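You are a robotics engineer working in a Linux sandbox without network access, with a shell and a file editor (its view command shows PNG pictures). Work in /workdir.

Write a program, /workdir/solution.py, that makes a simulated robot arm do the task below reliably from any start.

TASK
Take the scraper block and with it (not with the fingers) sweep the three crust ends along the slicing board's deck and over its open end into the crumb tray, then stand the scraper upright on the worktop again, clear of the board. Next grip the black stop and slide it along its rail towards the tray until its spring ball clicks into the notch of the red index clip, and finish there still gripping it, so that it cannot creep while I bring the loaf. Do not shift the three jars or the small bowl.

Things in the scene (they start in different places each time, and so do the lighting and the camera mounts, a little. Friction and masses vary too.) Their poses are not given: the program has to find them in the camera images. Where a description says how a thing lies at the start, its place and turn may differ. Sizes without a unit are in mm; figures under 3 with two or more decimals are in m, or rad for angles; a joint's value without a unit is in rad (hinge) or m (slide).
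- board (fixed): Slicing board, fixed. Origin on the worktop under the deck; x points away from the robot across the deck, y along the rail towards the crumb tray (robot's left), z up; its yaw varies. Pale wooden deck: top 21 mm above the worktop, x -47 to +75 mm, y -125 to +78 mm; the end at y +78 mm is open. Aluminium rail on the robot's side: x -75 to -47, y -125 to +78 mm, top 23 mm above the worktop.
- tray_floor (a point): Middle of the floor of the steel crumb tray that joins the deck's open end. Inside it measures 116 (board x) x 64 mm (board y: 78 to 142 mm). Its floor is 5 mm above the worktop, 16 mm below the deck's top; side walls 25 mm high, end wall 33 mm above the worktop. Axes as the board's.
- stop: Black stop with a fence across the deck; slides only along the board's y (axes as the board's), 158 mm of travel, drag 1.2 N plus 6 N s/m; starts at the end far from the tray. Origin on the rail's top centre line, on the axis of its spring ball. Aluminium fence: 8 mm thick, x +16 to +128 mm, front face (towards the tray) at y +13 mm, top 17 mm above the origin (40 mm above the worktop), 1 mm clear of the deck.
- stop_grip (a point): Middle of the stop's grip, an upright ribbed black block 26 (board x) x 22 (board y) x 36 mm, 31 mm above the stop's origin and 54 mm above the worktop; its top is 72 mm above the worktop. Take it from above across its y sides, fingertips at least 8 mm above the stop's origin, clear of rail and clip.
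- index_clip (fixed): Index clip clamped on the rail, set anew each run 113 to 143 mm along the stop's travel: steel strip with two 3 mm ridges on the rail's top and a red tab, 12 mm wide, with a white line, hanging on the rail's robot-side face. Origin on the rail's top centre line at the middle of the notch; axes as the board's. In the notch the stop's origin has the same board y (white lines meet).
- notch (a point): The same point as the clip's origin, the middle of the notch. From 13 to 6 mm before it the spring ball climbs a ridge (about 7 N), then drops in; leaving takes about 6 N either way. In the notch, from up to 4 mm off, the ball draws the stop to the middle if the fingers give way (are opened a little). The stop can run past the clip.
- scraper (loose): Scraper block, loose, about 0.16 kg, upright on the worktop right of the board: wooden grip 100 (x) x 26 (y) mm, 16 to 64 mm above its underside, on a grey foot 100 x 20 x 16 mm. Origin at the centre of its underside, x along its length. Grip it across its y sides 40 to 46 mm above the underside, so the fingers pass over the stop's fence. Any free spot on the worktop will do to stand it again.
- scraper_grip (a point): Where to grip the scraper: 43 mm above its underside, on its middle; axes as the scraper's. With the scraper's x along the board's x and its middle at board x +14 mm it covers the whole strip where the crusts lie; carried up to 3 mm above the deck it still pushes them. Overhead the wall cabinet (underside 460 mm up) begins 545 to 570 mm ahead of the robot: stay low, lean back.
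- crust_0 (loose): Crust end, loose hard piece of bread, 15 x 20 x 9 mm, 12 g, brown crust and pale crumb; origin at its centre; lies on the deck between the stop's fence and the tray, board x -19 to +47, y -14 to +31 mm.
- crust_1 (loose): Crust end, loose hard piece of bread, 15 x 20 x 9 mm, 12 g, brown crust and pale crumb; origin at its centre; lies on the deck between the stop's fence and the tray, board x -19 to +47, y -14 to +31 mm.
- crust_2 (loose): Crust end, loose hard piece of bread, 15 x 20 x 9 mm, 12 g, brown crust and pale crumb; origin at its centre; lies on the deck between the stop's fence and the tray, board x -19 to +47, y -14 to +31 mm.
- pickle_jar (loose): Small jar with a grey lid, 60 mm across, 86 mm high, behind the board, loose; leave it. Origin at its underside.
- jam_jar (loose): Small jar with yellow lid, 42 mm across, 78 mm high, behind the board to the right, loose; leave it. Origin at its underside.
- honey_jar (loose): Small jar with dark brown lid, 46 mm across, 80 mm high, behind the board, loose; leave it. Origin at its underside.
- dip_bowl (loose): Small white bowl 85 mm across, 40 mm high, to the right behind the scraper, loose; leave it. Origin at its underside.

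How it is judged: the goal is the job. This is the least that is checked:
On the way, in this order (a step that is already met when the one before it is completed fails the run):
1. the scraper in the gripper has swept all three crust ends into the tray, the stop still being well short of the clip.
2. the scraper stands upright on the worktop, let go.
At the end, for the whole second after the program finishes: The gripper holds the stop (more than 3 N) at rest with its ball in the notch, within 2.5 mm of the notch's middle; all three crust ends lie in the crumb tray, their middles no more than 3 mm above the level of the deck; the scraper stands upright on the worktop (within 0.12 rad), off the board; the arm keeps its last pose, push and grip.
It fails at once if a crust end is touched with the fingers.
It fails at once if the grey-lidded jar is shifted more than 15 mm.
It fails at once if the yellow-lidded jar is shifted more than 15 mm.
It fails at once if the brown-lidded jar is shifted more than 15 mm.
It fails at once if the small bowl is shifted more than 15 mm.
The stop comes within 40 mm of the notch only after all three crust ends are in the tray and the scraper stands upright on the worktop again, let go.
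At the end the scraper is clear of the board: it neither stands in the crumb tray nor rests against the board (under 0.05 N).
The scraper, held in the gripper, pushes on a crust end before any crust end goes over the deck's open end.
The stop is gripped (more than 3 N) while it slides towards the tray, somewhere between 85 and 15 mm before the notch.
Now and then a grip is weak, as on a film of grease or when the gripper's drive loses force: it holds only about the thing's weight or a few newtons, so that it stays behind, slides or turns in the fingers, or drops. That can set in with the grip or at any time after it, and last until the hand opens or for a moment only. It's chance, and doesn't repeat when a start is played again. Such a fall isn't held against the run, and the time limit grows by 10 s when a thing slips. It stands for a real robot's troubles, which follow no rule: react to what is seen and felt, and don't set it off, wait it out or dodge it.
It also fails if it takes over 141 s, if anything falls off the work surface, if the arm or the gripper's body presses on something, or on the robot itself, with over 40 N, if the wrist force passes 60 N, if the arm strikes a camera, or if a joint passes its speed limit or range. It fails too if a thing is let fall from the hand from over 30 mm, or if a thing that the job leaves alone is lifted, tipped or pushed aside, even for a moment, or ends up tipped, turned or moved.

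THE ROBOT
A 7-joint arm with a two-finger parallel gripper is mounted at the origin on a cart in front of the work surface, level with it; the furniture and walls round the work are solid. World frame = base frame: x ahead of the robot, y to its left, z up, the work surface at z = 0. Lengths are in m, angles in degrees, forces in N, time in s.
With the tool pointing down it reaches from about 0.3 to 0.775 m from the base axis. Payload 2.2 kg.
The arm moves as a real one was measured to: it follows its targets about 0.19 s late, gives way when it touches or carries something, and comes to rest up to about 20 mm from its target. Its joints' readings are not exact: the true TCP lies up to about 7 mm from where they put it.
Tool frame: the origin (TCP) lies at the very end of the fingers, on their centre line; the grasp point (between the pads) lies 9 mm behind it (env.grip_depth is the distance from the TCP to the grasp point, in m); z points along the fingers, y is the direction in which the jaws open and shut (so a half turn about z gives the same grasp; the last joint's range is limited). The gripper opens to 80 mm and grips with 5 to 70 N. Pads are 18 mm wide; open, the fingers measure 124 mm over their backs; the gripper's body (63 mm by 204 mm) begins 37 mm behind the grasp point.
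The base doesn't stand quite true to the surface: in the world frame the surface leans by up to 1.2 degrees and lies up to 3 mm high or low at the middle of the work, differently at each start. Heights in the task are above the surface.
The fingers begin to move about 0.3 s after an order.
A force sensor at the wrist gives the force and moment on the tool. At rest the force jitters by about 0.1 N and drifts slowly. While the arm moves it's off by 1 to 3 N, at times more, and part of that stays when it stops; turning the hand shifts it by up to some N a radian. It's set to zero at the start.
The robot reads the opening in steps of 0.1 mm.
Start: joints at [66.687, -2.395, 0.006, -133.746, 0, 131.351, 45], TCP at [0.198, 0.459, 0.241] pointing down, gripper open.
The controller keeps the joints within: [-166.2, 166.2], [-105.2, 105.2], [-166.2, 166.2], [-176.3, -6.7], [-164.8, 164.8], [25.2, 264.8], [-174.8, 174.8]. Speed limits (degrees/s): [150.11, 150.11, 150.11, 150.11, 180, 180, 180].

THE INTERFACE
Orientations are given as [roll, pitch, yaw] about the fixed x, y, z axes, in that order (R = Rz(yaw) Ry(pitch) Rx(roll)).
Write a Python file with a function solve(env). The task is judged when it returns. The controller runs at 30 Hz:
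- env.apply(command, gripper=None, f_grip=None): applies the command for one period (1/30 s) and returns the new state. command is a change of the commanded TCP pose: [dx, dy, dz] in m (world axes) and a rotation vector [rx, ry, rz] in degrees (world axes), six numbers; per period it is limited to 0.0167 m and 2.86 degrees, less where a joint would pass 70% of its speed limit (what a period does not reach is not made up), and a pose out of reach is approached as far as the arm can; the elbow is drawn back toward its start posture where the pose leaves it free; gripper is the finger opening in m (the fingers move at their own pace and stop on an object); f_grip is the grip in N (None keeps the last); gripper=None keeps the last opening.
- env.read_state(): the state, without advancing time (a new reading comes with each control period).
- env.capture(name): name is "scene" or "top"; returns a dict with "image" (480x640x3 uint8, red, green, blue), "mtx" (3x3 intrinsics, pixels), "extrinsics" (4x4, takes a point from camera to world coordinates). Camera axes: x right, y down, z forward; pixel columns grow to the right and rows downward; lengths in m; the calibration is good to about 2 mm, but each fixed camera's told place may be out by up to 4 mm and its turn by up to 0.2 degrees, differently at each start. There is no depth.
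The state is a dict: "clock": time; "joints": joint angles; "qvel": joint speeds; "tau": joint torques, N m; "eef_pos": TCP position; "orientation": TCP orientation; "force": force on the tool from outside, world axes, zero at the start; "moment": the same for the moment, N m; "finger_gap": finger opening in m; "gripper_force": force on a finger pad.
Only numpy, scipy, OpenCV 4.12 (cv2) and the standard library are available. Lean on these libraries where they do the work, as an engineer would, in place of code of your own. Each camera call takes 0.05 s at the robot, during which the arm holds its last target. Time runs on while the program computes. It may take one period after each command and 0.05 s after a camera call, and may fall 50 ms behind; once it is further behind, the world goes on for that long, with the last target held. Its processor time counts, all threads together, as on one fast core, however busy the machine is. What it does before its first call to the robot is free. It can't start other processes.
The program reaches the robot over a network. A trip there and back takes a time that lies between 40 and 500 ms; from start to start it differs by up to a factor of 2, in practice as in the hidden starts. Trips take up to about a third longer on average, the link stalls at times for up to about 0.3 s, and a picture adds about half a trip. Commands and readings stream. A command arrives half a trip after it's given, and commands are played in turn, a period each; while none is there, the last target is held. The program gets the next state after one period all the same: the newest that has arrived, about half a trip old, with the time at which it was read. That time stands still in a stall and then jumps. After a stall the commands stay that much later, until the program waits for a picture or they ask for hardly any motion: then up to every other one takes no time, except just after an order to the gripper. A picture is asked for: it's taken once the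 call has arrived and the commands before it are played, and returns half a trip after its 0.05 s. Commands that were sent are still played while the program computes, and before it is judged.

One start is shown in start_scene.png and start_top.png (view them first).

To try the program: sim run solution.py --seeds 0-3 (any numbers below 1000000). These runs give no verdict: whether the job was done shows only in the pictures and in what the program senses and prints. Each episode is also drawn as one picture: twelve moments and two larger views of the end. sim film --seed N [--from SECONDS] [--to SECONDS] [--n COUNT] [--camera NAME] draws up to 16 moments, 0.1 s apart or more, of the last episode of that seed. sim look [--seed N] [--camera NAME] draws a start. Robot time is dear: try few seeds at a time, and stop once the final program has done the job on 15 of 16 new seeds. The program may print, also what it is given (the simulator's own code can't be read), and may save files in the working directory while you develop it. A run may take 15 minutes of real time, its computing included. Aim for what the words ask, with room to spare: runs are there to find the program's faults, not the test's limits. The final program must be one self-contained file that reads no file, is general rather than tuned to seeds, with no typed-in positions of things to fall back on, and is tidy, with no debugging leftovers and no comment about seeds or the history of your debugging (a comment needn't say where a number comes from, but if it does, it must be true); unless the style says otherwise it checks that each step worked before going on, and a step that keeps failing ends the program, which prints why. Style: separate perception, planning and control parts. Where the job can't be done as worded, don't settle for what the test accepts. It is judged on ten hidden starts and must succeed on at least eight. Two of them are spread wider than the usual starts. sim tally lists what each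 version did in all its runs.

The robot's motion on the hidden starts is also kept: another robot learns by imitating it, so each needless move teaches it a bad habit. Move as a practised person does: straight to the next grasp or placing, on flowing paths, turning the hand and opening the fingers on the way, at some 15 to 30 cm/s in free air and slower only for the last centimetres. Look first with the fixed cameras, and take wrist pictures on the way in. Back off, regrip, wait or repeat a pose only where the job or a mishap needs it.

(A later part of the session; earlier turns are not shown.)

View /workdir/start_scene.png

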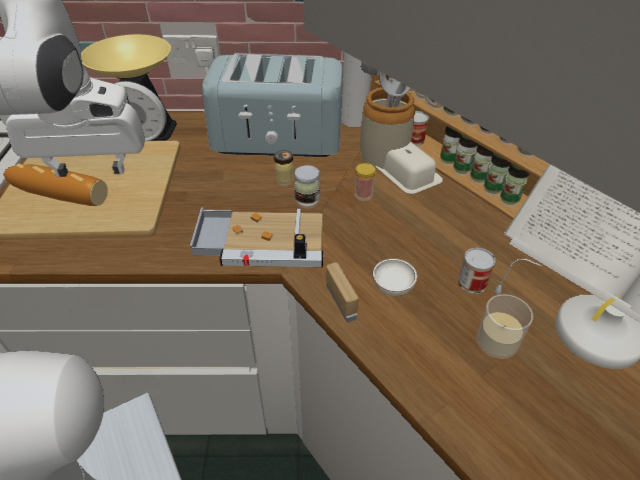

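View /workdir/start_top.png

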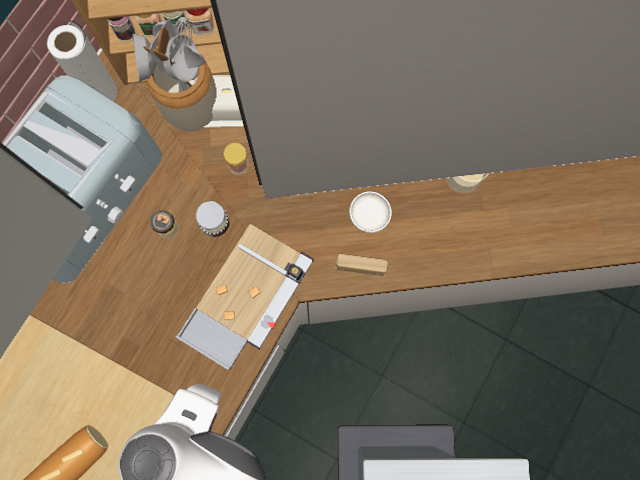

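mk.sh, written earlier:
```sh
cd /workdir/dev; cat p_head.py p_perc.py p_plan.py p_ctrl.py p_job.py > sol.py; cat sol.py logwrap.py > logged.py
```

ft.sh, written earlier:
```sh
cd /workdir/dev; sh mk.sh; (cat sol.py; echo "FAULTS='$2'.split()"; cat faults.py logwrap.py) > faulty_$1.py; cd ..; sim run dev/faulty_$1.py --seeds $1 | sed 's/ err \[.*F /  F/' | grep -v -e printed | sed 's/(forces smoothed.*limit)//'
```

```bash
cd /workdir/dev; cat mk.sh ft.sh; cat p_head.py p_perc.py
```

```bash
cd /workdir/dev; cat p_plan.py p_ctrl.py
```

```bash
cd /workdir/dev; cat p_job.py; ls; cat faults.py 2>/dev/null
```

```text
cd /workdir/dev; cat p_head.py p_perc.py p_plan.py p_ctrl.py p_job.py > sol.py; cat sol.py logwrap.py > logged.py
cd /workdir/dev; sh mk.sh; (cat sol.py; echo "FAULTS='$2'.split()"; cat faults.py logwrap.py) > faulty_$1.py; cd ..; sim run dev/faulty_$1.py --seeds $1 | sed 's/ err \[.*F /  F/' | grep -v -e printed | sed 's/(forces smoothed.*limit)//'
"""Sweep the crust ends into the crumb tray with the scraper, then set the stop in its notch.

Perception fits the known shapes to the two fixed cameras' pictures, planning turns the fitted
poses into paths, control streams those paths to the arm, and the job ties the three together.
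Lengths are in m and angles in rad, except in box(), which takes mm.
"""
import cv2
import numpy as np
from scipy.ndimage import convolve1d
from scipy.optimize import least_squares
from scipy.spatial.transform import Rotation

MM = 1e-3
DT = 1 / 30
UP = np.array([0.0, 0.0, 1.0])


class Failure(Exception):
    """The job cannot be completed; the message says why."""


class Mishap(Exception):
    """A step went wrong in a way that may be put right; the message says how."""


# ---------------------------------------------------------------------------------------------
# Geometry
# ---------------------------------------------------------------------------------------------

def pose(x=0.0, y=0.0, z=0.0, yaw=0.0):
    c, s = np.cos(yaw), np.sin(yaw)
    return np.array([[c, -s, 0, x], [s, c, 0, y], [0, 0, 1, z], [0, 0, 0, 1.0]])


def transform(frame, points):
    return np.asarray(points) @ frame[:3, :3].T + frame[:3, 3]


def local(frame, points):
    return (np.asarray(points) - frame[:3, 3]) @ frame[:3, :3]


def yaw_of(frame):
    return np.arctan2(frame[1, 0], frame[0, 0])


def wrap(angle, period=2 * np.pi):
    return (angle + period / 2) % period - period / 2


def box(x0, x1, y0, y1, z0, z1, bevel=0):
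    """Corner points, in m, of a box given in mm."""
    insets = bevel * (1 - np.eye(3)) if bevel else np.zeros((1, 3))
    return MM * np.array([(x, y, z) for a, b, c in insets for x in (x0 + a, x1 - a)
                          for y in (y0 + b, y1 - b) for z in (z0 + c, z1 - c)])


# Paleness of the materials, on a scale from the worktop to bare metal.
WORKTOP, SHADED_WOOD, WOOD, METAL = 0.0, 0.17, 0.36, 1.0

DECK_Z = 21 * MM
DECK_END_Y = 78 * MM
RAIL_X = -61 * MM
RAIL_Z = 23 * MM
FENCE_FRONT_Y = 13 * MM
STOP_BASE_EDGE = 12.5 * MM
STOP_WIDTH = 22 * MM
SCRAPER_WIDTH = 26 * MM
SCRAPER_HEIGHT = 64 * MM
SCRAPER_GRIP_Z = 43 * MM
FOOT_HALF_WIDTH = 10 * MM
LANE_X = 14 * MM

# Convex parts with their materials, in the order in which they hide each other.
BOARD_PARTS = [(box(-47, 75, 78, 145, 0, 25), METAL), (box(-47, 75, 142, 146, 0, 33), METAL),
               (box(-47, 75, -125, 78, 0, 21), WOOD), (box(-75, -47, -128, 81, 0, 23, bevel=1), METAL)]
STOP_PARTS = [(box(16, 128, 5, 13, -1, 17), METAL), (box(-14, 16, -13, 13, 0, 13), METAL),
              (box(-13, 13, -11, 11, 13, 49), METAL)]
SCRAPER_PARTS = [(box(-50, 50, -10, 10, 0, 16), METAL), (box(-52, 52, -11, 11, 14, 16), METAL),
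                 (box(-50, 50, -13, 13, 16, 64, bevel=3), SHADED_WOOD), (box(-49, 49, -12.5, 12.5, 61, 63), WOOD)]


def placed(parts, frame):
    return [(transform(frame, points), material) for points, material in parts]


def board_model(board, stop_y):
    return placed(BOARD_PARTS, board) + placed(STOP_PARTS, board @ pose(RAIL_X, stop_y, RAIL_Z))


# ---------------------------------------------------------------------------------------------
# Perception
# ---------------------------------------------------------------------------------------------

WORK_AREA = (0.2, 0.8, -0.45, 0.7)
PLAN_STEP = 4 * MM
MIN_MATCH = 0.7
MIN_TRAY_AREA = 300
FOOT_END = np.array([-50, 0, 8]) * MM


class View:
    """A calibrated picture. Its paleness, a colour ratio, tells materials apart in any light."""

    def __init__(self, shot, levels=(0.63, 1.0)):
        self.centre = shot["extrinsics"][:3, 3]
        self.matrix = shot["mtx"] @ np.linalg.inv(shot["extrinsics"])[:3]
        self.rgb = shot["image"].astype(np.float32) + 1
        self.ratio = (self.rgb[..., 1] + self.rgb[..., 2]) / (2 * self.rgb[..., 0])
        self.set_levels(*levels)

    def set_levels(self, worktop, metal):
        self.levels = (worktop, metal)
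        self.pale = np.clip((self.ratio - worktop) / (metal - worktop), -1, 1).astype(np.float32)

    def project(self, points):
        h = np.asarray(points) @ self.matrix[:, :3].T + self.matrix[:, 3]
        return h[..., :2] / h[..., 2:]

    def on_plane(self, pixel, frame, z):
        """The point, in a frame, at which a pixel's ray meets that frame's plane at height z."""
        m = self.matrix @ frame
        x, y, w = np.linalg.solve(np.column_stack([m[:, 0], m[:, 1], m[:, 2] * z + m[:, 3]]), [*pixel, 1])
        return np.array([x / w, y / w, z])

    def sample(self, image, points):
        uv = self.project(points).astype(np.float32).reshape(-1, 1, 2)
        return cv2.remap(image, uv, None, cv2.INTER_LINEAR)[:, 0]

    def plan(self, image, frame, z, area, step):
        """The image on the plane at height z of a frame; rows run along x, columns along y."""
        x0, x1, y0, y1 = area
        grid = np.array([[0, step, x0], [step, 0, y0], [0, 0, z], [0, 0, 1]])
        size = (round((y1 - y0) / step) + 1, round((x1 - x0) / step) + 1)
        return cv2.warpPerspective(image, self.matrix @ frame @ grid, size,
                                   flags=cv2.INTER_LINEAR | cv2.WARP_INVERSE_MAP)

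    def window(self, parts, margin):
        uv = self.project(np.vstack([points for points, _ in parts]))
        limit = self.pale.shape[::-1]
        low = np.clip(uv.min(0) - margin, 0, np.subtract(limit, 8)).astype(int)
        high = np.clip(uv.max(0) + margin, low + 8, limit).astype(int)
        return np.s_[low[1]:high[1], low[0]:high[0]]

    def draw(self, parts, window, fine=4):
        """The paleness that these parts would show in a window of the picture."""
        rows, cols = window
        size = (cols.stop - cols.start, rows.stop - rows.start)
        canvas = np.zeros((size[1] * fine, size[0] * fine), np.uint8)
        for points, material in parts:
            uv = (self.project(points) - (cols.start, rows.start) + 0.5) * fine - 0.5
            hull = cv2.convexHull(np.round(uv * 16).astype(np.int32))
            cv2.fillConvexPoly(canvas, hull, round(250 * material), shift=4)
        return cv2.resize(canvas, size, interpolation=cv2.INTER_AREA).astype(np.float32) / 250


def fit_model(views, model, guess, steps, spread, scenery=(), masks=None, blurs=(2.0, 0.7)):
    """The parameters, within about `spread` of the guess, at which model() best matches the views."""
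    guess, steps, spread = (np.asarray(a, float) for a in (guess, steps, spread))
    windows = [view.window(model(guess), 10) for view in views]
    weights = [np.ones(v.pale[w].shape, bool) if masks is None else masks[i][w]
               for i, (v, w) in enumerate(zip(views, windows))]
    seen = [np.maximum(v.pale[w], 0) for v, w in zip(views, windows)]

    def residuals(x, blur):
        parts = list(scenery) + model(guess + x * steps)
        errors = [cv2.GaussianBlur((v.draw(parts, w) - s) * k, (0, 0), blur)[::2, ::2].ravel()
                  for v, w, s, k in zip(views, windows, seen, weights)]
        return np.concatenate(errors + [0.1 * x * steps / spread])

    def jacobian(x, blur):
        return np.column_stack([(residuals(x + d, blur) - residuals(x - d, blur)) / 2
                                for d in np.eye(len(x))])

    x = np.zeros(len(guess))
    for blur in blurs:
        x = least_squares(residuals, x, jacobian, args=(blur,), loss="soft_l1", f_scale=0.15,
                          x_scale=4.0, max_nfev=10, ftol=1e-4).x
    return guess + x * steps


def search_plan(plan, step, yaws, template):
    """Best (score, x, y, yaw) of a centred template on a plan of the work area."""
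    middle = (template.shape[0] - 1) / 2
    best = (-np.inf, 0, 0, 0)
    for yaw in yaws:
        turn = cv2.getRotationMatrix2D((middle, middle), np.degrees(yaw), 1)
        scores = cv2.matchTemplate(plan, cv2.warpAffine(template, turn, template.shape), cv2.TM_CCORR)
        _, score, _, (col, row) = cv2.minMaxLoc(scores)
        best = max(best, (score, WORK_AREA[0] + (row + middle) * step,
                          WORK_AREA[2] + (col + middle) * step, yaw))
    return best


def plan_template(patches, radius, step):
    """Zero-mean, unit-norm template of rectangles (x0, x1, y0, y1, value) given in mm."""
    half = round(radius / step)
    x, y = np.mgrid[-half:half + 1, -half:half + 1] * step / MM
    template = np.full(x.shape, np.nan, np.float32)
    for x0, x1, y0, y1, value in patches:
        template[(x0 <= x) & (x <= x1) & (y0 <= y) & (y <= y1)] = value
    template = np.nan_to_num(template - np.nanmean(template))
    return template / np.linalg.norm(template)


def find_board_roughly(top):
    step = 6 * MM
    plan = top.plan(cv2.blur(top.pale, (3, 3)), np.eye(4), DECK_Z, WORK_AREA, step)
    template = plan_template([(-90, 90, -140, 160, WORKTOP), (-47, 75, -125, 78, WOOD),
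                              (-75, -47, -125, 78, METAL), (-47, 75, 78, 145, METAL)], 0.165, step)
    _, x, y, yaw = search_plan(plan, step, np.radians(np.arange(-20, 111, 4)), template)
    return pose(x, y, 0, yaw)


def grid_points(xs, ys, z):
    return np.array([(x, y, z) for x in xs for y in ys])


def measure_levels(view, board):
    """The colour ratios of worktop and metal in this light, from round and on the board."""
    beside = grid_points((-0.11, 0.1), np.linspace(-0.15, 0.17, 40), 0)
    ends = grid_points(np.linspace(-0.05, 0.08, 20), (-0.15, 0.185), 0)
    tray = grid_points(np.linspace(-0.025, 0.055, 10), np.linspace(0.095, 0.125, 6), 0.01)
    return (np.percentile(view.sample(view.ratio, transform(board, np.vstack([beside, ends]))), 35),
            np.median(view.sample(view.ratio, transform(board, tray))))


def centre_of_run(ys, profile, width):
    """Middle and strength of the stretch of this width where a profile is highest."""
    half = round(width / 2 / (ys[1] - ys[0]))
    mean = np.convolve(profile, np.ones(2 * half + 1) / (2 * half + 1), "same")
    peak = int(np.argmax(mean))
    near = np.abs(ys - ys[peak]) < width / 2 + 4 * MM
    weight = np.clip(profile[near] / max(mean[peak], 1e-6) - 0.25, 1e-9, 0.5)
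    return np.average(ys[near], weights=weight), mean[peak]


def rail_face(view, image, board, heights):
    """Board ys, and rows of the image along them at these heights (mm) on the rail's near face."""
    ys = np.arange(-0.12, 0.0745, 0.25 * MM)
    return ys, np.array([view.sample(image, transform(board, grid_points([-75 * MM], ys, z * MM)))
                         for z in heights])


def find_notch(view, board):
    """Board y of the middle of the clip's red tab, or None if it is not in sight."""
    ys, rows = rail_face(view, 1 - view.rgb[..., 1] / view.rgb[..., 0], board, range(8, 21, 2))
    red = rows.mean(0) - np.median(rows)
    y, strength = centre_of_run(ys, red, 12 * MM)
    return y if strength > 0.12 else None


def find_stop(scene, board):
    """Board y of the stop, or None if it is not in sight. It is taken from the tray-side edge of
    the black base against the bright rail; the other edge merges with the base's side."""
    ys, rows = rail_face(scene, scene.rgb[..., 0], board, range(26, 33))
    dark = 1 - rows / np.percentile(rows, 60)
    y, strength = centre_of_run(ys, dark.mean(0), 2 * STOP_BASE_EDGE)
    if strength < 0.35:
        return None
    past_line = y + 5 * MM
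    runs = np.cumprod(dark[:, ys > past_line] > np.percentile(dark, 97) / 2, axis=1).sum(axis=1)
    edges = past_line + runs * (ys[1] - ys[0])
    return np.percentile(edges, 75) - STOP_BASE_EDGE


def without_clutter(view):
    """Mask of the pixels that are not part of some broad grey thing, such as the hand."""
    grey = cv2.morphologyEx(np.uint8(view.pale > 0.6), cv2.MORPH_OPEN, np.ones((9, 9), np.uint8))
    return cv2.dilate(grey, np.ones((3, 3), np.uint8)) == 0


def woodness(view):
    return np.clip(1 - np.abs(cv2.blur(view.pale, (3, 3)) - WOOD) / 0.3, 0, 1)


def find_scraper_roughly(top, board):
    step = 4 * MM
    plan = top.plan(woodness(top), np.eye(4), SCRAPER_HEIGHT - 8 * MM, WORK_AREA, step)
    x, y = np.indices(plan.shape) * step + np.reshape(WORK_AREA[::2], (2, 1, 1))
    on_board = local(board, np.dstack([x, y, 0 * x]))
    plan[(on_board[..., 1] > -0.13) & (on_board[..., 0] > -0.08)] = 0
    template = plan_template([(-64, 64, -28, 28, 0), (-48, 48, -12, 12, 1)], 0.072, step)
    _, x, y, yaw = search_plan(plan, step, np.radians(np.arange(0, 180, 9)), template)
    return pose(x, y, 0, yaw)


def fit_board(view, guess):
    """The board's pose and the stop's board y, as this one view has them."""
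    p = fit_model([view], lambda p: board_model(pose(p[0], p[1], 0, p[2]), p[3]),
                  [*guess[:2, 3], yaw_of(guess), -0.09], [MM, MM, 0.01, MM], [0.02, 0.02, 0.1, 0.02])
    return pose(p[0], p[1], 0, p[2]), p[3]


def fit_standing_scraper(view, guess, scenery=()):
    """The scraper's pose, given that it stands upright at the height of the guess."""
    z = guess[2, 3]
    p = fit_model([view], lambda p: placed(SCRAPER_PARTS, pose(p[0], p[1], z, p[2])),
                  [*guess[:2, 3], yaw_of(guess)], [MM, MM, 0.02], [0.02, 0.02, 0.2],
                  scenery, [without_clutter(view)], blurs=(4.0, 2.0, 0.7))
    return pose(p[0], p[1], z, p[2])


def scraper_match(view, frame, scenery):
    """Correlation between what the scraper would add to the scenery and what is seen."""
    parts = placed(SCRAPER_PARTS, frame)
    window = view.window(parts, 5)
    empty = view.draw(scenery, window)
    expected, seen = view.draw(scenery + parts, window) - empty, view.pale[window] - empty
    around = (cv2.dilate(np.uint8(np.abs(expected) > 0.1), np.ones((7, 7))) > 0) & without_clutter(view)[window]
    if around.sum() < 200:
        return 0.0
    return np.corrcoef(*(cv2.blur(image, (2, 2))[around] for image in (expected, seen)))[0, 1]


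def find_foot(view, guess, scenery, reach=14):
    """Pixel of the middle of the held scraper's near foot end, or None if that is not in sight.
    The scene camera sees the scraper end on, and its wood is as pale as the deck's."""
    foot = [(transform(guess, box(-51, -49, -10, 10, 0, 16)), METAL)]
    near, wide = view.window(foot, 3), view.window(foot, reach)
    hidden = cv2.dilate(view.draw(scenery, wide), np.ones((2, 2)), anchor=(1, 1)) > 0.8
    grey = np.clip((view.pale[wide] - WOOD - 0.12) / 0.3, 0, 1) * ~hidden
    template = view.draw(foot, near)
    misfit, _, (col, row), _ = cv2.minMaxLoc(cv2.matchTemplate(grey, template, cv2.TM_SQDIFF))
    if misfit > 0.7 * np.sum(template ** 2):
        return None
    rows, cols = template.shape
    m = cv2.moments(grey[row:row + rows, col:col + cols] * (cv2.dilate(template, np.ones((3, 3))) > 0.2))
    return np.array([wide[1].start + col + m["m10"] / m["m00"], wide[0].start + row + m["m01"] / m["m00"]])


def fuse(views, frames):
    """One pose from the top and the scene view's own fits, each made for a surface at z = 0."""
    rows, values = [UP / 3.0], [0.0]
    for view, frame, sigmas in zip(views, frames, ((3.0, 3.0), (5.0, 3.0))):
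        ray = frame[:3, 3] - view.centre
        reach = np.hypot(*ray[:2])
        along = np.array([ray[0] / reach, ray[1] / reach, -reach / ray[2]])
        across = np.array([-along[1], along[0], 0])
        for direction, sigma in zip((along, across), sigmas):
            rows.append(direction / sigma)
            values.append(direction @ frame[:3, 3] / sigma)
    position = np.linalg.lstsq(np.array(rows), np.array(values), rcond=None)[0]
    top_yaw, scene_yaw = (yaw_of(frame) for frame in frames)
    return pose(*position, top_yaw + 0.3 * wrap(scene_yaw - top_yaw, np.pi))


def blobs(mask, area, step):
    """The (x, y) points of each crust-sized patch in a plan's mask."""
    mask = cv2.morphologyEx(np.uint8(mask), cv2.MORPH_OPEN, np.ones((5, 5), np.uint8))
    count, labels = cv2.connectedComponents(mask)
    patches = [np.argwhere(labels == i) * step + area[::2] for i in range(1, count)]
    return [patch for patch in patches if 60 < len(patch) * (step / MM) ** 2 < 1200]


def crusts_on_deck(top, board):
    """Crust reflects less blue than the deck, even where glare saturates its red."""
    area = (-0.044, 0.072, -0.1, DECK_END_Y - MM)
    red, green, blue = cv2.split(cv2.blur(top.plan(top.rgb, board, DECK_Z + 6 * MM, area, MM), (3, 3)))
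    brown = np.any([ratio < 0.935 * np.median(ratio) for ratio in (blue / green, blue / red)], axis=0)
    brown &= green > 0.45 * np.median(green)
    return blobs(cv2.morphologyEx(np.uint8(brown), cv2.MORPH_CLOSE, np.ones((3, 3))), area, MM)


def crust_area_in_tray(top, board):
    """Square mm of crust or crumb in the tray; both are warmer in colour than its steel."""
    area = (-0.043, 0.071, 0.08, 0.14)
    plan = top.plan(top.rgb[..., 2] / top.rgb[..., 0], board, 14 * MM, area, MM)
    return sum(len(patch) for patch in blobs(plan < np.median(plan) - 0.07, area, MM))


def bare_worktop(top, scraper):
    """Plan of the work area: True where bare worktop is seen or only the scraper stands."""
    bare = np.abs(cv2.blur(top.pale, (3, 3))) < 0.22
    outline = top.project(transform(scraper, box(-60, 60, -21, 21, 0, 64)))
    bare = cv2.fillConvexPoly(np.uint8(bare), cv2.convexHull(np.int32(outline)), 1)
    return top.plan(bare, np.eye(4), 0, WORK_AREA, PLAN_STEP) > 0


class Survey:
    """Finds things. Each camera keeps its own idea of the board's pose, so that what it later
    measures relative to the board is free of its mounting error."""

    def __init__(self, shots):
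        top, scene = View(shots["top"]), View(shots["scene"])
        rough = find_board_roughly(top)
        for view in (top, scene):
            view.set_levels(*measure_levels(view, rough))
        self.levels = {"top": top.levels, "scene": scene.levels}
        self.top_board, self.stop_y = fit_board(top, rough)
        self.scene_board, scene_stop_y = fit_board(scene, rough)
        self.board = fuse((top, scene), (self.top_board, self.scene_board))
        self.notch_y = find_notch(top, self.top_board)
        self.scene_notch_y = find_notch(scene, self.scene_board)
        scene_base_y = find_stop(scene, self.scene_board)
        if None in (self.notch_y, self.scene_notch_y, scene_base_y):
            raise Failure("the board with its stop and red clip is not to be seen")
        self.fence_error = scene_stop_y - self.stop_y
        self.base_error = scene_base_y - self.stop_y
        self.crusts = crusts_on_deck(top, self.top_board)
        self.scraper = self.scraper_on_worktop(top, scene)
        if self.scraper is None:
            raise Failure("the scraper is not to be seen")
        self.bare = bare_worktop(top, self.scraper)

    def view(self, name, shot):
        return View(shot, self.levels[name])

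    @property
    def scenery(self):
        return board_model(self.scene_board, self.stop_y + self.fence_error)

    def scraper_on_worktop(self, top, scene):
        """The pose of the scraper if it stands upright anywhere on the worktop, else None."""
        from_top = fit_standing_scraper(top, find_scraper_roughly(top, self.board))
        from_scene = fit_standing_scraper(scene, from_top, self.scenery)
        if scraper_match(scene, from_scene, self.scenery) < MIN_MATCH:
            return None
        return fuse((top, scene), (from_top, from_scene))

    def scraper_near(self, scene, guess):
        """The pose of the scraper if it stands upright on the worktop near the guess, else None."""
        to_scene = self.scene_board @ np.linalg.inv(self.board)
        seen = fit_standing_scraper(scene, to_scene @ guess, self.scenery)
        if scraper_match(scene, seen, self.scenery) < MIN_MATCH:
            return None
        return np.linalg.inv(to_scene) @ seen

    def scraper_over_deck(self, scene, guess, reach=14):
        """A function that gives the scraper's board position from the height of its underside, or
        None if its foot is not within `reach` pixels of the board position guessed."""
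        foot = find_foot(scene, self.scene_board @ pose(*guess), self.scenery, reach)
        if foot is None:
            return None
        shift = FOOT_END + [0, self.fence_error, 0]
        return lambda height: scene.on_plane(foot, self.scene_board, height + FOOT_END[2]) - shift

    def update_stop(self, scene):
        """Note where the stop is now; return how far it is short of the notch."""
        y = find_stop(scene, self.scene_board)
        if y is None:
            raise Failure("the stop is not to be seen")
        self.stop_y = y - self.base_error
        close_up = abs(self.scene_notch_y - y) < 0.025
        return self.scene_notch_y - y if close_up else self.notch_y - self.stop_y
```

```text


# ---------------------------------------------------------------------------------------------
# Planning. A goal is the TCP's [x, y, z, yaw, pitch]; a leg is a goal and the speed to go there.
# ---------------------------------------------------------------------------------------------

FAST, BRISK, EASY, GENTLE = 0.27, 0.17, 0.1, 0.04
TURN_RATE = 1.0
CARRY_Z = 95 * MM           # of the scraper's underside: over the stop, the wrist under the cabinet
CABINET_X = 0.545
FINGER_ROOM = 28 * MM       # a fingertip, a rim's overhang as seen from above, and a margin
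SAFE_REACH = 33 * MM        # a crust end this near the scraper's middle cannot slip round its ends


def goal_at(position, yaw, pitch=0.0):
    return np.array([*position, yaw, pitch])


def moved(goal, shift):
    return goal + np.array([*shift, 0, 0])


def raised(goal, height):
    return moved(goal, height * UP)


def plan_path(start, legs, blend):
    """One goal per control period along the legs, with corners and speed changes rounded off."""
    points, times = [start], [0.0]
    for goal, speed in legs:
        change = goal - points[-1]
        times.append(times[-1] + max(np.linalg.norm(change[:3]) / speed,
                                     np.linalg.norm(change[3:]) / TURN_RATE, 1e-3))
        points.append(goal)
    half = round(blend / DT / 2)
    ticks = np.arange(-half + 1, np.ceil(times[-1] / DT) + half + 1) * DT
    path = np.column_stack([np.interp(ticks, times, column) for column in np.transpose(points)])
    window = np.hanning(2 * half + 3)[1:-1]
    return convolve1d(path, window / window.sum(), axis=0, mode="nearest")


def hop(start, end, height, rise, drop):
    """Legs of an arch that leaves start straight up by `rise`, crosses at `height` and ends
    `drop` above end, ready to go straight down."""
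    distance = np.linalg.norm((end - start)[:2])
    share = min(0.35, 0.03 / max(distance, 1e-6))
    out, over = start + share * (end - start), end + share * (start - end)
    out[2], over[2] = max(height, out[2]), height
    out[3:], over[3:] = start[3:], end[3:]
    legs = [(raised(start, rise), BRISK), (out, BRISK)] if start[2] < height else []
    return legs + [(over, FAST if distance > 0.15 else BRISK), (raised(end, drop), BRISK)]


def hand_yaw(frame):
    """Of the two hand yaws that line the jaws up with a frame's y, the one that suits the wrist."""
    neutral = np.arctan2(frame[1, 3], frame[0, 3]) + np.pi / 4
    return neutral + wrap(yaw_of(frame) - neutral, np.pi)


def sweep_start(stop_y, crusts):
    """Board x and y at which the scraper comes down: across all the crust ends, and between the
    nearest one and the fence. Unless all three are seen, it starts close to the fence."""
    xs = [patch[:, 0].mean() for patch in crusts] or [LANE_X]
    behind = stop_y + FENCE_FRONT_Y + SCRAPER_WIDTH / 2
    ahead = min([patch[:, 1].min() for patch in crusts] + [DECK_END_Y]) - FOOT_HALF_WIDTH
    middle = (behind + ahead) / 2
    x = np.median([max(xs) - SAFE_REACH, min(xs) + SAFE_REACH, LANE_X])
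    if max(xs) - min(xs) > 2 * SAFE_REACH:
        x = (min(xs) + max(xs)) / 2
    y = max(middle, ahead - 15 * MM) if len(crusts) == 3 else min(middle, behind + 12 * MM)
    return np.clip(x, LANE_X - 4 * MM, LANE_X + 7 * MM), y


def scraper_opening(bare, scraper):
    """How wide to open for the scraper, leaving room for whatever stands behind it."""
    outward = np.sign(scraper[:2, 1] @ scraper[:2, 3])
    for reach in np.arange(0.02, 0.06, 2 * MM):
        points = transform(scraper, grid_points((-0.015, 0, 0.015), [outward * reach], 0))
        cells = np.round((points[:, :2] - WORK_AREA[::2]) / PLAN_STEP).astype(int)
        if not bare[tuple(cells.T)].all():
            break
    return np.clip(2 * (reach - FINGER_ROOM), 42 * MM, 52 * MM)


def parking_spot(bare, board, fallback):
    """The nearest pose right of the board with bare worktop all round the scraper and fingers."""
    clearance = cv2.distanceTransform(np.uint8(bare), cv2.DIST_L2, 5) * PLAN_STEP
    cells = np.argwhere(clearance > 0.055)
    spots = np.column_stack([cells * PLAN_STEP + WORK_AREA[::2], np.zeros(len(cells))])
    fits = (local(board, spots)[:, 1] < -0.15) & (spots[:, 0] < CABINET_X)
    for sign in (-1, 1):
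        ends = np.round(cells + sign * 0.045 * board[:2, 0] / PLAN_STEP).astype(int)
        fits &= clearance[tuple(np.clip(ends, 0, np.subtract(bare.shape, 1)).T)] > 0.04
    if not fits.any():
        return fallback
    spot = min(spots[fits], key=lambda p: np.linalg.norm(p - board[:3, 3]))
    return pose(spot[0], spot[1], (board[2, 3] + fallback[2, 3]) / 2, yaw_of(board))


# ---------------------------------------------------------------------------------------------
# Control
# ---------------------------------------------------------------------------------------------

START_JOINTS = np.radians([66.687, -2.395, 0.006, -133.746, 0, 131.351, 45])
LINKS = [(0, 0.333, 0), (0, 0, -1), (0, 0.316, 1), (0.0825, 0, 1), (-0.0825, 0.384, -1), (0, 0, 1),
         (0.088, 0, 1)]     # a, d and twist in quarter turns (modified Denavit-Hartenberg)
FLANGE, TOOL = 0.107, 0.1122

# The arm's stiffness, and the torque its joints need to move, as fitted to logged motion.
JOINT_STIFFNESS = np.diag([40.0, 30, 50, 25, 35, 25, 10])
FLANGE_STIFFNESS = np.diag([400.0, 400, 400, 15, 15, 15])
JOINT_BIAS = np.array([-0.55, -1.45, 0.15, 0.2, 0.05, 0, 0.12])
JOINT_FRICTION = np.array([0.2, 0.6, 0.25, 1.15, 0.75, 0.75, 0.3])
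JOINT_DRAG = np.array([0.6, 5.7, 2.0, 2.0, -1.5, 0.1, 0.4])
FRICTION_TRAVEL = np.radians(0.25)
ELBOW_RETURN_RATE = 1.0
FINGER_DELAY = 0.3


def kinematics(joints):
    """TCP position and rotation, and the Jacobians of the TCP and of the flange."""
    frame, axes, origins = np.eye(4), [], []
    for (a, d, twist), angle in zip(LINKS, joints):
        c, s = 1 - abs(twist), twist
        frame = frame @ np.array([[1, 0, 0, a], [0, c, -s, 0], [0, s, c, 0], [0, 0, 0, 1]]) @ pose(z=d, yaw=angle)
        axes.append(frame[:3, 2])
        origins.append(frame[:3, 3])
    flange, tcp = frame @ pose(z=FLANGE), frame @ pose(z=FLANGE + TOOL, yaw=-np.pi / 4)
    jacobians = [np.vstack([np.cross(axes, end[:3, 3] - origins).T, np.transpose(axes)])
                 for end in (tcp, flange)]
    return tcp[:3, 3], Rotation.from_matrix(tcp[:3, :3]), *jacobians


def orientation(goal):
    return Rotation.from_euler("xyz", [np.pi, goal[4], goal[3]])


class Arm:
    """Streams goals to the soft, late arm. Feedback comes too late to steer by, so each target
    leads its goal by the deflection that joint friction and the intended force will cause."""

    def __init__(self, env):
        self.env = env
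        self.state = env.read_state()
        self.joints = START_JOINTS.copy()
        self.target, self.target_turn = kinematics(self.joints)[:2]
        self.goal = goal_at(self.target, self.target_turn.as_euler("xyz")[2])
        self.sliding = np.zeros(7)
        self.force = np.zeros(3)
        self.wanted_force = np.zeros(3)
        self.order = {}
        self.watch = None
        self.forces = []

    @property
    def position(self):
        return np.asarray(self.state["eef_pos"])

    def _lead(self, goal):
        """Advance the joint model to the goal; return how far the target must lead it."""
        position, turn, jacobian, flange = kinematics(self.joints)
        inverse = np.linalg.pinv(jacobian)
        elbow = np.eye(7)[2] * (START_JOINTS - self.joints) * ELBOW_RETURN_RATE * DT
        error = np.concatenate([goal[:3] - position, (orientation(goal) * turn.inv()).as_rotvec()])
        change = elbow + inverse @ (error - jacobian @ elbow)
        self.joints += change
        self.sliding += (np.sign(change) - self.sliding) * np.minimum(np.abs(change) / FRICTION_TRAVEL, 0.3)
        self.force += 0.25 * (self.wanted_force - self.force)
        torque = (JOINT_BIAS + JOINT_FRICTION * self.sliding + JOINT_DRAG * change / DT
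                  + jacobian[:3].T @ self.force)
        return jacobian @ np.linalg.solve(JOINT_STIFFNESS + flange.T @ FLANGE_STIFFNESS @ flange, torque)

    def step(self, goal):
        lead = self._lead(goal)
        shift = goal[:3] + lead[:3] - self.target
        turn = (Rotation.from_rotvec(lead[3:]) * orientation(goal) * self.target_turn.inv()).as_rotvec(degrees=True)
        shift *= min(1, 0.014 / max(np.linalg.norm(shift), 1e-9))
        turn *= min(1, 2.5 / max(np.linalg.norm(turn), 1e-9))
        self.goal = goal
        self.target = self.target + shift
        self.target_turn = Rotation.from_rotvec(turn, degrees=True) * self.target_turn
        self.state = self.env.apply(np.concatenate([shift, turn]), **self.order)
        self.order = {}
        self.forces.append(self.state["force"])
        if self.watch:
            self.watch(self.state)

    def move(self, legs, blend=0.4, then_grip=None):
        """Follow the legs. A grip is ordered early, so that the fingers start to close on arrival."""
        path = plan_path(self.goal, legs, blend)
        for index, goal in enumerate(path):
            if then_grip and index == max(len(path) - round(FINGER_DELAY / DT), 0):
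                self.fingers(0.0, then_grip)
            self.step(goal)

    def hold(self, seconds, until=None):
        """Keep the goal for this long, or until the condition holds; tell whether it did."""
        for _ in range(round(seconds / DT)):
            if until and until():
                return True
            self.step(self.goal)
        return False

    def exert(self, force):
        self.wanted_force = np.asarray(force, float)

    def fingers(self, opening, grip=None):
        """Order the fingers with the next command."""
        self.order = {"gripper": opening, "f_grip": grip}

    def look(self, camera):
        shot = self.env.capture(camera)
        self.state = self.env.read_state()
        return shot
```

```text


# ---------------------------------------------------------------------------------------------
# The job
# ---------------------------------------------------------------------------------------------

ATTEMPTS = 6
GRIP, WEAK_GRIP = 40.0, 30.0
SCRAPER_WEIGHT, DECK_PRESS, SWEEP_DRAG, STOP_DRAG = 1.6, 1.5, 1.5, 1.6
OPENING = 46 * MM
HOVER, HOVER_PAST_STOP = 42 * MM, 42 * MM
SWEEP_END_Y = DECK_END_Y - FOOT_HALF_WIDTH + 3 * MM
DRAW_BACK = 10 * MM
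STOP_TCP_Z = 49 * MM
RUN_UP, CLICK_SPEED, CLICK_LEAD = 50 * MM, 0.125, 5.5 * MM
NOTCH_TOLERANCE, NOTCH_REACH = 1.8 * MM, 4.5 * MM
READING_DELAY = 0.8


class Job:
    def __init__(self, env):
        self.arm = Arm(env)
        self.lookout = self.arm.goal
        self.survey = Survey({name: self.arm.look(name) for name in ("top", "scene")})
        self.board = self.survey.board
        self.crusts = self.survey.crusts
        self.scraper = self.survey.scraper      # where it last stood, by the arm's readings
        self.parking = parking_spot(self.survey.bare, self.board, self.scraper)
        self.offset = np.zeros(3)               # true board position less that of the arm's reading
        self.grasp_height = SCRAPER_GRIP_Z - env.grip_depth
        self.hang = self.grasp_height           # of the held scraper's underside below the TCP
        self.held = self.weak = self.lifting = self.swept = self.parked = False

    def say(self, *a):  #DEV
        with np.printoptions(precision=1, suppress=True):  #DEV
            print(f"{self.arm.state['clock']:.1f}", *[round(x, 1) if isinstance(x, float) else x for x in a], "err", 1e3 * (self.arm.position - self.arm.goal[:3]), "F", self.arm.state["force"])  #DEV

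    def run(self):
        trouble = None
        for _ in range(ATTEMPTS):
            try:
                if trouble:
                    trouble = None
                    self.recover()
                if not (self.swept and self.parked):
                    self.pick_scraper()
                    if not self.swept:
                        self.sweep()
                    self.park_scraper()
                if self.swept:
                    return self.seat_stop(self.take_stop())
                print("A crust end is still on the deck; sweeping again.")
            except Mishap as mishap:
                trouble = mishap
                print(f"Mishap: {mishap}.")
        raise Failure(trouble or "a crust end keeps staying on the deck")

    def look(self, name):
        return self.survey.view(name, self.arm.look(name))

    def on_board(self, x, y, z):
        return goal_at(transform(self.board, np.array([x, y, z]) - self.offset), hand_yaw(self.board))

    def holds(self, width):
        state = self.arm.state
        return state["gripper_force"] > WEAK_GRIP and abs(state["finger_gap"] - width) < 3 * MM

    def release(self, opening):
        arm = self.arm
        arm.watch, self.held = None, False
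        arm.exert([0, 0, 0])
        arm.fingers(opening)

    def await_opening(self, opening):
        if not self.arm.hold(2.0, lambda: self.arm.state["finger_gap"] > opening - 4 * MM):
            raise Failure("the fingers do not open")

    # The scraper

    def watch_scraper(self, state):
        if state["finger_gap"] < SCRAPER_WIDTH - 5 * MM:
            raise Mishap("the scraper slipped out of the fingers")
        self.weak = self.weak or state["gripper_force"] < WEAK_GRIP
        if self.weak and self.lifting and self.is_over_scraper_spot():
            raise Mishap("the grip is too weak to lift the scraper")

    def is_over_scraper_spot(self):
        return np.linalg.norm(self.arm.goal[:2] - self.scraper[:2, 3]) < 12 * MM

    def note_scraper_spot(self, goal):
        self.scraper = pose(goal[0], goal[1], goal[2] - self.hang, goal[3])

    def spot_goal(self):
        return goal_at(transform(self.scraper, self.hang * UP), self.arm.goal[3])

    def pick_scraper(self):
        arm = self.arm
        grasp = goal_at(transform(self.scraper, self.grasp_height * UP), hand_yaw(self.scraper))
        legs = [(grasp, 0.07)]
        if not self.is_over_scraper_spot():
            arm.fingers(scraper_opening(self.survey.bare, self.scraper) if self.scraper[2, 3] < DECK_Z / 2 else OPENING)
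            height = max(grasp[2] + 0.075, self.board[2, 3] + 0.105)
            legs = hop(arm.goal, grasp, height, 0.055, 0.055) + [(raised(grasp, 0.015), BRISK)] + legs
        arm.move(legs, then_grip=GRIP)
        self.parked = False
        if not arm.hold(1.8, lambda: self.holds(SCRAPER_WIDTH)):
            self.held = abs(arm.state["finger_gap"] - SCRAPER_WIDTH) < 3 * MM
            raise Mishap("the fingers did not take a firm hold of the scraper")
        self.hang = arm.position[2] - self.scraper[2, 3]
        self.held, self.weak, self.lifting = True, False, False
        arm.watch = self.watch_scraper
        self.say("gripped")  #DEV

    def carry_legs(self, end, rise):
        """Legs that lift the scraper off its spot and bring it over the end."""
        self.lifting = True
        self.arm.exert(SCRAPER_WEIGHT * UP)
        start = self.spot_goal()
        height = self.board[2, 3] + CARRY_Z + min(self.hang, self.grasp_height + 5 * MM)
        return [(start, EASY)] + hop(start, end, height, rise, 0.066)

    def touch_down(self, legs, goal):
        """Lower the held scraper along the legs to the goal, and on until it is felt to rest."""
        arm = self.arm
        arm.move(legs + [(raised(goal, 8 * MM), EASY), (raised(goal, -7 * MM), GENTLE)], 0.3)
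        self.lifting = False
        free = np.median(arm.forces[-30:], axis=0)[2]
        while min(force[2] for force in arm.forces[-2:]) < min(free, 0) + 2.5:
            if arm.goal[2] < goal[2] - 0.04:
                raise Mishap("the scraper met no surface")
            arm.step(raised(arm.goal, -0.012 * DT))
        self.say("touch", 1e3 * (arm.position[2] - goal[2]), free)  #DEV
        arm.goal = raised(arm.goal, arm.position[2] - arm.goal[2])

    def land_on_deck(self, x, y):
        """Bring the scraper down at this board position, which has only a few mm to spare.
        A picture from just above tells where it hangs across the line of sight; the touch then
        gives its height in that picture, and so its place along the line of sight."""
        arm = self.arm
        in_sight = self.on_board(x, max(y, self.survey.stop_y + HOVER_PAST_STOP), DECK_Z + self.hang)
        arm.move(self.carry_legs(in_sight, 0.055) + [(raised(in_sight, HOVER), EASY)])
        self.lifting = False
        arm.hold(0.1)
        scene = self.look("scene")
        hover = local(self.board, arm.position)
        position_at = self.survey.scraper_over_deck(scene, hover + self.offset - self.hang * UP)
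        if position_at is None:
            self.offset = np.zeros(3)
            raise Mishap("the scraper does not hang straight in the fingers")
        sags = (-0.03, 0.03)
        sag = np.interp(hover[0], [position_at(hover[2] - self.hang - s)[0] for s in sags], sags)
        hang = self.hang + sag - np.clip(0.3 * sag, -2 * MM, 2 * MM)
        self.offset = (position_at(hover[2] - hang) - hover) * [1, 1, 0]
        self.say("hover", self.offset * 1e3, sag * 1e3, x * 1e3, y * 1e3)  #DEV
        landing = self.on_board(x, y, DECK_Z + hang)
        self.touch_down([(raised(landing, min(0.025, hover[2] - hang - DECK_Z)), EASY)], landing)
        hang = local(self.board, arm.position)[2] - DECK_Z
        self.offset = (position_at(hover[2] - hang) - hover) * [1, 1, 0]
        self.say("landed", self.offset * 1e3, (local(self.board, arm.position) + self.offset) * 1e3)  #DEV
        slid = hang - self.hang > 11 * MM or abs(self.offset[0]) > 13 * MM
        if slid or self.weak:
            print("The scraper has slipped in the fingers; gripping it anew.")
            self.regrip_on_deck(self.hang if slid else hang)
        else:
            self.hang = hang

    def regrip_on_deck(self, hang):
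        """Let the scraper settle on the deck, grip it at this height and see where it is then."""
        arm = self.arm
        self.release(SCRAPER_WIDTH + 10 * MM)
        self.await_opening(SCRAPER_WIDTH + 10 * MM)
        spot = local(self.board, arm.goal[:3])
        self.scraper = self.board @ pose(spot[0], spot[1], DECK_Z + hang - self.grasp_height)
        self.pick_scraper()
        self.hang = local(self.board, arm.position)[2] - DECK_Z
        scene = self.look("scene")
        here = local(self.board, arm.position)
        position_at = self.survey.scraper_over_deck(scene, here + self.offset * [0, 1, 0] - self.hang * UP)
        self.offset[0] = np.clip(position_at(DECK_Z)[0] - here[0] if position_at else 0, -0.015, 0.015)

    def sweep(self):
        arm = self.arm
        x, y = sweep_start(self.survey.stop_y, self.crusts)
        self.land_on_deck(x, y)
        z = DECK_Z + self.hang
        arm.exert(-DECK_PRESS * UP + SWEEP_DRAG * self.board[:3, 1])
        arm.move([(self.on_board(x, y + 0.008, z), EASY), (self.on_board(x, max(0.02, y + 0.01), z), 0.12),
                  (self.on_board(LANE_X, SWEEP_END_Y - 0.01, z), 0.12),
                  (self.on_board(LANE_X, SWEEP_END_Y, z), 0.07)], 0.3)
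        self.swept = True
        # At the deck's very end it could topple into the tray, so the lift draws it back a little.
        self.note_scraper_spot(moved(arm.goal, -DRAW_BACK * self.board[:3, 1]))

    def park_scraper(self):
        """Stand the scraper on the free spot, and check the deck and tray while the fingers open."""
        arm = self.arm
        goal = goal_at(transform(self.parking, self.hang * UP), hand_yaw(self.parking))
        self.touch_down(self.carry_legs(goal, 0.04) + [(raised(goal, 0.025), BRISK)], goal)
        self.note_scraper_spot(arm.goal)
        self.release(OPENING)
        arm.hold(0.1)
        self.check_crusts(self.look("top"))
        self.await_opening(OPENING)
        self.parked = True

    def check_crusts(self, top):
        self.crusts = crusts_on_deck(top, self.survey.top_board)
        self.say("crusts", len(self.crusts), crust_area_in_tray(top, self.survey.top_board))  #DEV
        self.swept = not self.crusts
        if self.swept and crust_area_in_tray(top, self.survey.top_board) < MIN_TRAY_AREA:
            raise Failure("the crust ends are neither on the deck nor in the tray")

    def recover(self):
        """Get the scraper standing at a known place, let go."""
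        arm = self.arm
        arm.watch, self.lifting = None, False
        if self.held and arm.goal[2] > self.spot_goal()[2] + 15 * MM:
            arm.hold(READING_DELAY, lambda: arm.state["finger_gap"] < SCRAPER_WIDTH - 5 * MM)
        if self.held and arm.state["finger_gap"] > SCRAPER_WIDTH - 5 * MM:
            if not self.is_over_scraper_spot():
                arm.watch, self.weak = self.watch_scraper, False
                return self.park_scraper()
            arm.move([(self.spot_goal(), EASY)], 0.3)
            self.release(OPENING)
            return self.await_opening(OPENING)
        self.release(OPENING)
        clear = self.board[2, 3] + 0.12
        arm.move([(raised(arm.goal, max(clear - arm.goal[2], 0)), BRISK)])
        found = self.refind_scraper()
        self.parked = self.parked and np.linalg.norm((found - self.scraper)[:3, 3]) < 15 * MM
        self.scraper = found

    def refind_scraper(self):
        survey = self.survey
        scene = self.look("scene")
        last = local(self.board, self.scraper[:3, 3]) + self.offset
        found = (self.scraper_on_deck(scene, last * [1, 1, 0] + DECK_Z * UP, 10) if last[2] > DECK_Z / 2
                 else survey.scraper_near(scene, self.scraper))
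        if found is None:
            self.arm.move([(self.lookout, FAST)])
            top, scene = self.look("top"), self.look("scene")
            self.crusts = crusts_on_deck(top, survey.top_board)
            self.swept = self.swept and not self.crusts
            survey.update_stop(scene)
            found = survey.scraper_on_worktop(top, scene)
            if found is None:
                found = self.scraper_on_deck(scene, np.array([LANE_X, -0.02, DECK_Z]), 55)
        if found is None:
            raise Failure("the scraper is not standing upright on the worktop or the deck")
        return found

    def scraper_on_deck(self, scene, guess, reach):
        position_at = self.survey.scraper_over_deck(scene, guess, reach)
        if position_at is None:
            return None
        x, y, z = position_at(DECK_Z)
        if abs(x - LANE_X) > 0.025 or not self.survey.stop_y < y < DECK_END_Y:
            return None
        return self.board @ pose(x, y - self.offset[1], z)

    # The stop

    def take_stop(self):
        """Grip the stop; return how far it is from the notch."""
        arm, survey = self.arm, self.survey
        self.offset[0] = 0
        grasp = self.on_board(RAIL_X, survey.stop_y, STOP_TCP_Z)
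        arm.move(hop(arm.goal, grasp, self.board[2, 3] + 0.105, 0.055, 0.048)
                 + [(raised(grasp, 0.012), BRISK), (grasp, 0.07)], 0.3, then_grip=GRIP)
        arm.hold(0.35)
        scene = self.look("scene")
        way = survey.update_stop(scene)
        self.say("stop", way * 1e3, self.holds(STOP_WIDTH), scraper_match(scene, fit_standing_scraper(scene, survey.scene_board @ np.linalg.inv(self.board) @ self.scraper, survey.scenery), survey.scenery) * 100)  #DEV
        if survey.scraper_near(scene, self.scraper) is None:
            raise Mishap("the scraper is not standing where it was put")
        if not arm.hold(0.5, lambda: abs(arm.state["finger_gap"] - STOP_WIDTH) < 3 * MM):
            raise Mishap("the fingers missed the stop")
        return way

    def regrip_stop(self):
        """Give way a little, which also lets the ball draw the stop to the middle, and grip again."""
        arm = self.arm
        self.release(STOP_WIDTH + 10 * MM)
        self.await_opening(STOP_WIDTH + 10 * MM)
        arm.fingers(0.0, GRIP)
        arm.hold(1.5, lambda: self.holds(STOP_WIDTH))

    def click_in(self, way, lead):
        """Slide the stop this far, into the notch. Pushed slowly, the soft arm stores enough force
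        at the first ridge to jump the second; so momentum takes the ball over, with little push."""
        arm, along = self.arm, self.board[:3, 1]
        notch = goal_at(arm.position + way * along, arm.goal[3])
        if way < RUN_UP:
            arm.exert(-STOP_DRAG * along)
            arm.move([(moved(notch, -RUN_UP * along), EASY)])
            arm.hold(0.3)
        arm.exert(STOP_DRAG * along)
        arm.move([(moved(notch, lead * along), CLICK_SPEED)], 0.2)
        arm.hold(0.25)
        arm.exert([0, 0, 0])
        arm.move([(moved(notch, -CLICK_LEAD * along), EASY)], 0.2)
        arm.hold(0.1)
        arm.move([(notch, EASY)], 0.2)
        arm.hold(0.15)

    def seat_stop(self, way):
        lead, eased = CLICK_LEAD, False
        for _ in range(ATTEMPTS + 2):
            if not self.holds(STOP_WIDTH):
                print("The grip on the stop is weak; gripping it anew.")
                self.regrip_stop()
            elif abs(way) < (NOTCH_REACH if eased else NOTCH_TOLERANCE):
                return
            elif abs(way) < NOTCH_REACH:
                self.regrip_stop()
                eased = True
            else:
                if abs(way) < RUN_UP / 2:
                    print("The ball missed the notch; sliding the stop in again.")
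                    lead += np.sign(way) * 2 * MM
                self.click_in(way, lead)
                eased = False
            way = self.survey.update_stop(self.look("scene"))
            self.say("way", way * 1e3)  #DEV
        raise Failure("the stop does not seat in the notch")


def solve(env):
    try:
        Job(env).run()
    except Failure as reason:
        print(f"Stopped: {reason}.")
    else:
        print("Done: crust ends in the tray, scraper standing, stop held in the notch.")
a1.py
a10.py
a2.py
a3.py
a4.py
a5.py
a6.py
a7.py
a8.py
a9.py
chroma.py
faults.py
faulty_30.py
faulty_31.py
faulty_32.py
faulty_33.py
fitv.py
ft.sh
grab.py
ident.py
ident_body.py
kin.py
logged.py
logwrap.py
mk.sh
ortho.py
p_ctrl.py
p_head.py
p_job.py
p_perc.py
p_plan.py
per.py
pl2.py
plot.py
ridge.pkl
ridge.py
ridge2.pkl
ridge2.py
ridge3.py
ridge4.py
ridge_x.npy
shots.py
sol.py
t1.py
t10.py
t11.py
t12.py
t2.py
t3.py
t4.py
t5.py
t6.py
t7.py
t8.py
t9.py
zoom.py

# ---- development fault injection ----
class _Faulty:
    def __init__(s, env, faults):
        s.e=env; s.grip_depth=env.grip_depth; s.faults=list(faults); s.mode=None; s.job=None; s.n=0
    def fake(s, st):
        st=dict(st)
        if s.mode=="weak": st["gripper_force"]=min(st["gripper_force"],16.0)
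        if s.mode=="gone":
            lost=s.z0 is None or st["eef_pos"][2]>s.z0+0.03
            st["finger_gap"],st["gripper_force"]=(0.0,0.0) if lost and s.n>12 else (0.0258,40.0)
        return st
    def apply(s, c, gripper=None, f_grip=None):
        j=s.job; s.n+=1
        if s.mode and gripper: s.mode=None
        if s.mode=="gone": gripper=None
        if j and s.faults and not s.mode:
            f=s.faults[0]; g=j.arm.goal; st=j.arm.state; b=local(j.board,g[:3]); go=None
            if f=="weak_lift" and j.held and j.lifting: go="weak"
            if f=="weak_carry" and j.held and j.lifting and b[1]>-0.12 and not j.swept: go="weak"
            if f=="weak_sweep" and j.held and b[1]>0.03: go="weak"
            if f=="weak_stop" and j.parked and abs(st["finger_gap"]-0.022)<0.002: go="weak"
            if f=="stay" and j.held and not j.swept: go="gone"; s.z0=g[2]
            if f=="stay_deck" and j.held and j.swept: go="gone"; s.z0=g[2]
            if f=="drop_carry" and j.held and j.lifting and not j.is_over_scraper_spot(): go="gone"; s.z0=None
            if f=="drop_hover" and j.held and b[1]>-0.09 and g[2]<0.088: go="gone"; s.z0=None
            if f=="drop_park" and j.held and j.swept and b[1]<-0.10: go="gone"; s.z0=None
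            if go:
                print("FAULT",f,round(st["clock"],1)); s.faults.pop(0); s.mode=go; s.n=0
                if go=="gone": gripper=0.0275
        return s.fake(s.e.apply(c, gripper=gripper, f_grip=f_grip))
    def read_state(s): return s.fake(s.e.read_state())
    def capture(s, n): return s.e.capture(n)
_solve0=solve
def solve(env):
    F=_Faulty(env,[f for f in FAULTS if f not in("high","miss")]); r0=Job.run
    def run(self):
        F.job=self
        if "high" in FAULTS: self.scraper=self.scraper@pose(z=0.015)
        if "miss" in FAULTS:
            global SWEEP_END_Y
            keep=SWEEP_END_Y; SWEEP_END_Y=0.045; p0=Job.park_scraper
            def park(self):
                global SWEEP_END_Y
                SWEEP_END_Y=keep; p0(self)
            Job.park_scraper=park
        r0(self)
    Job.run=run
    _solve0(F)
```

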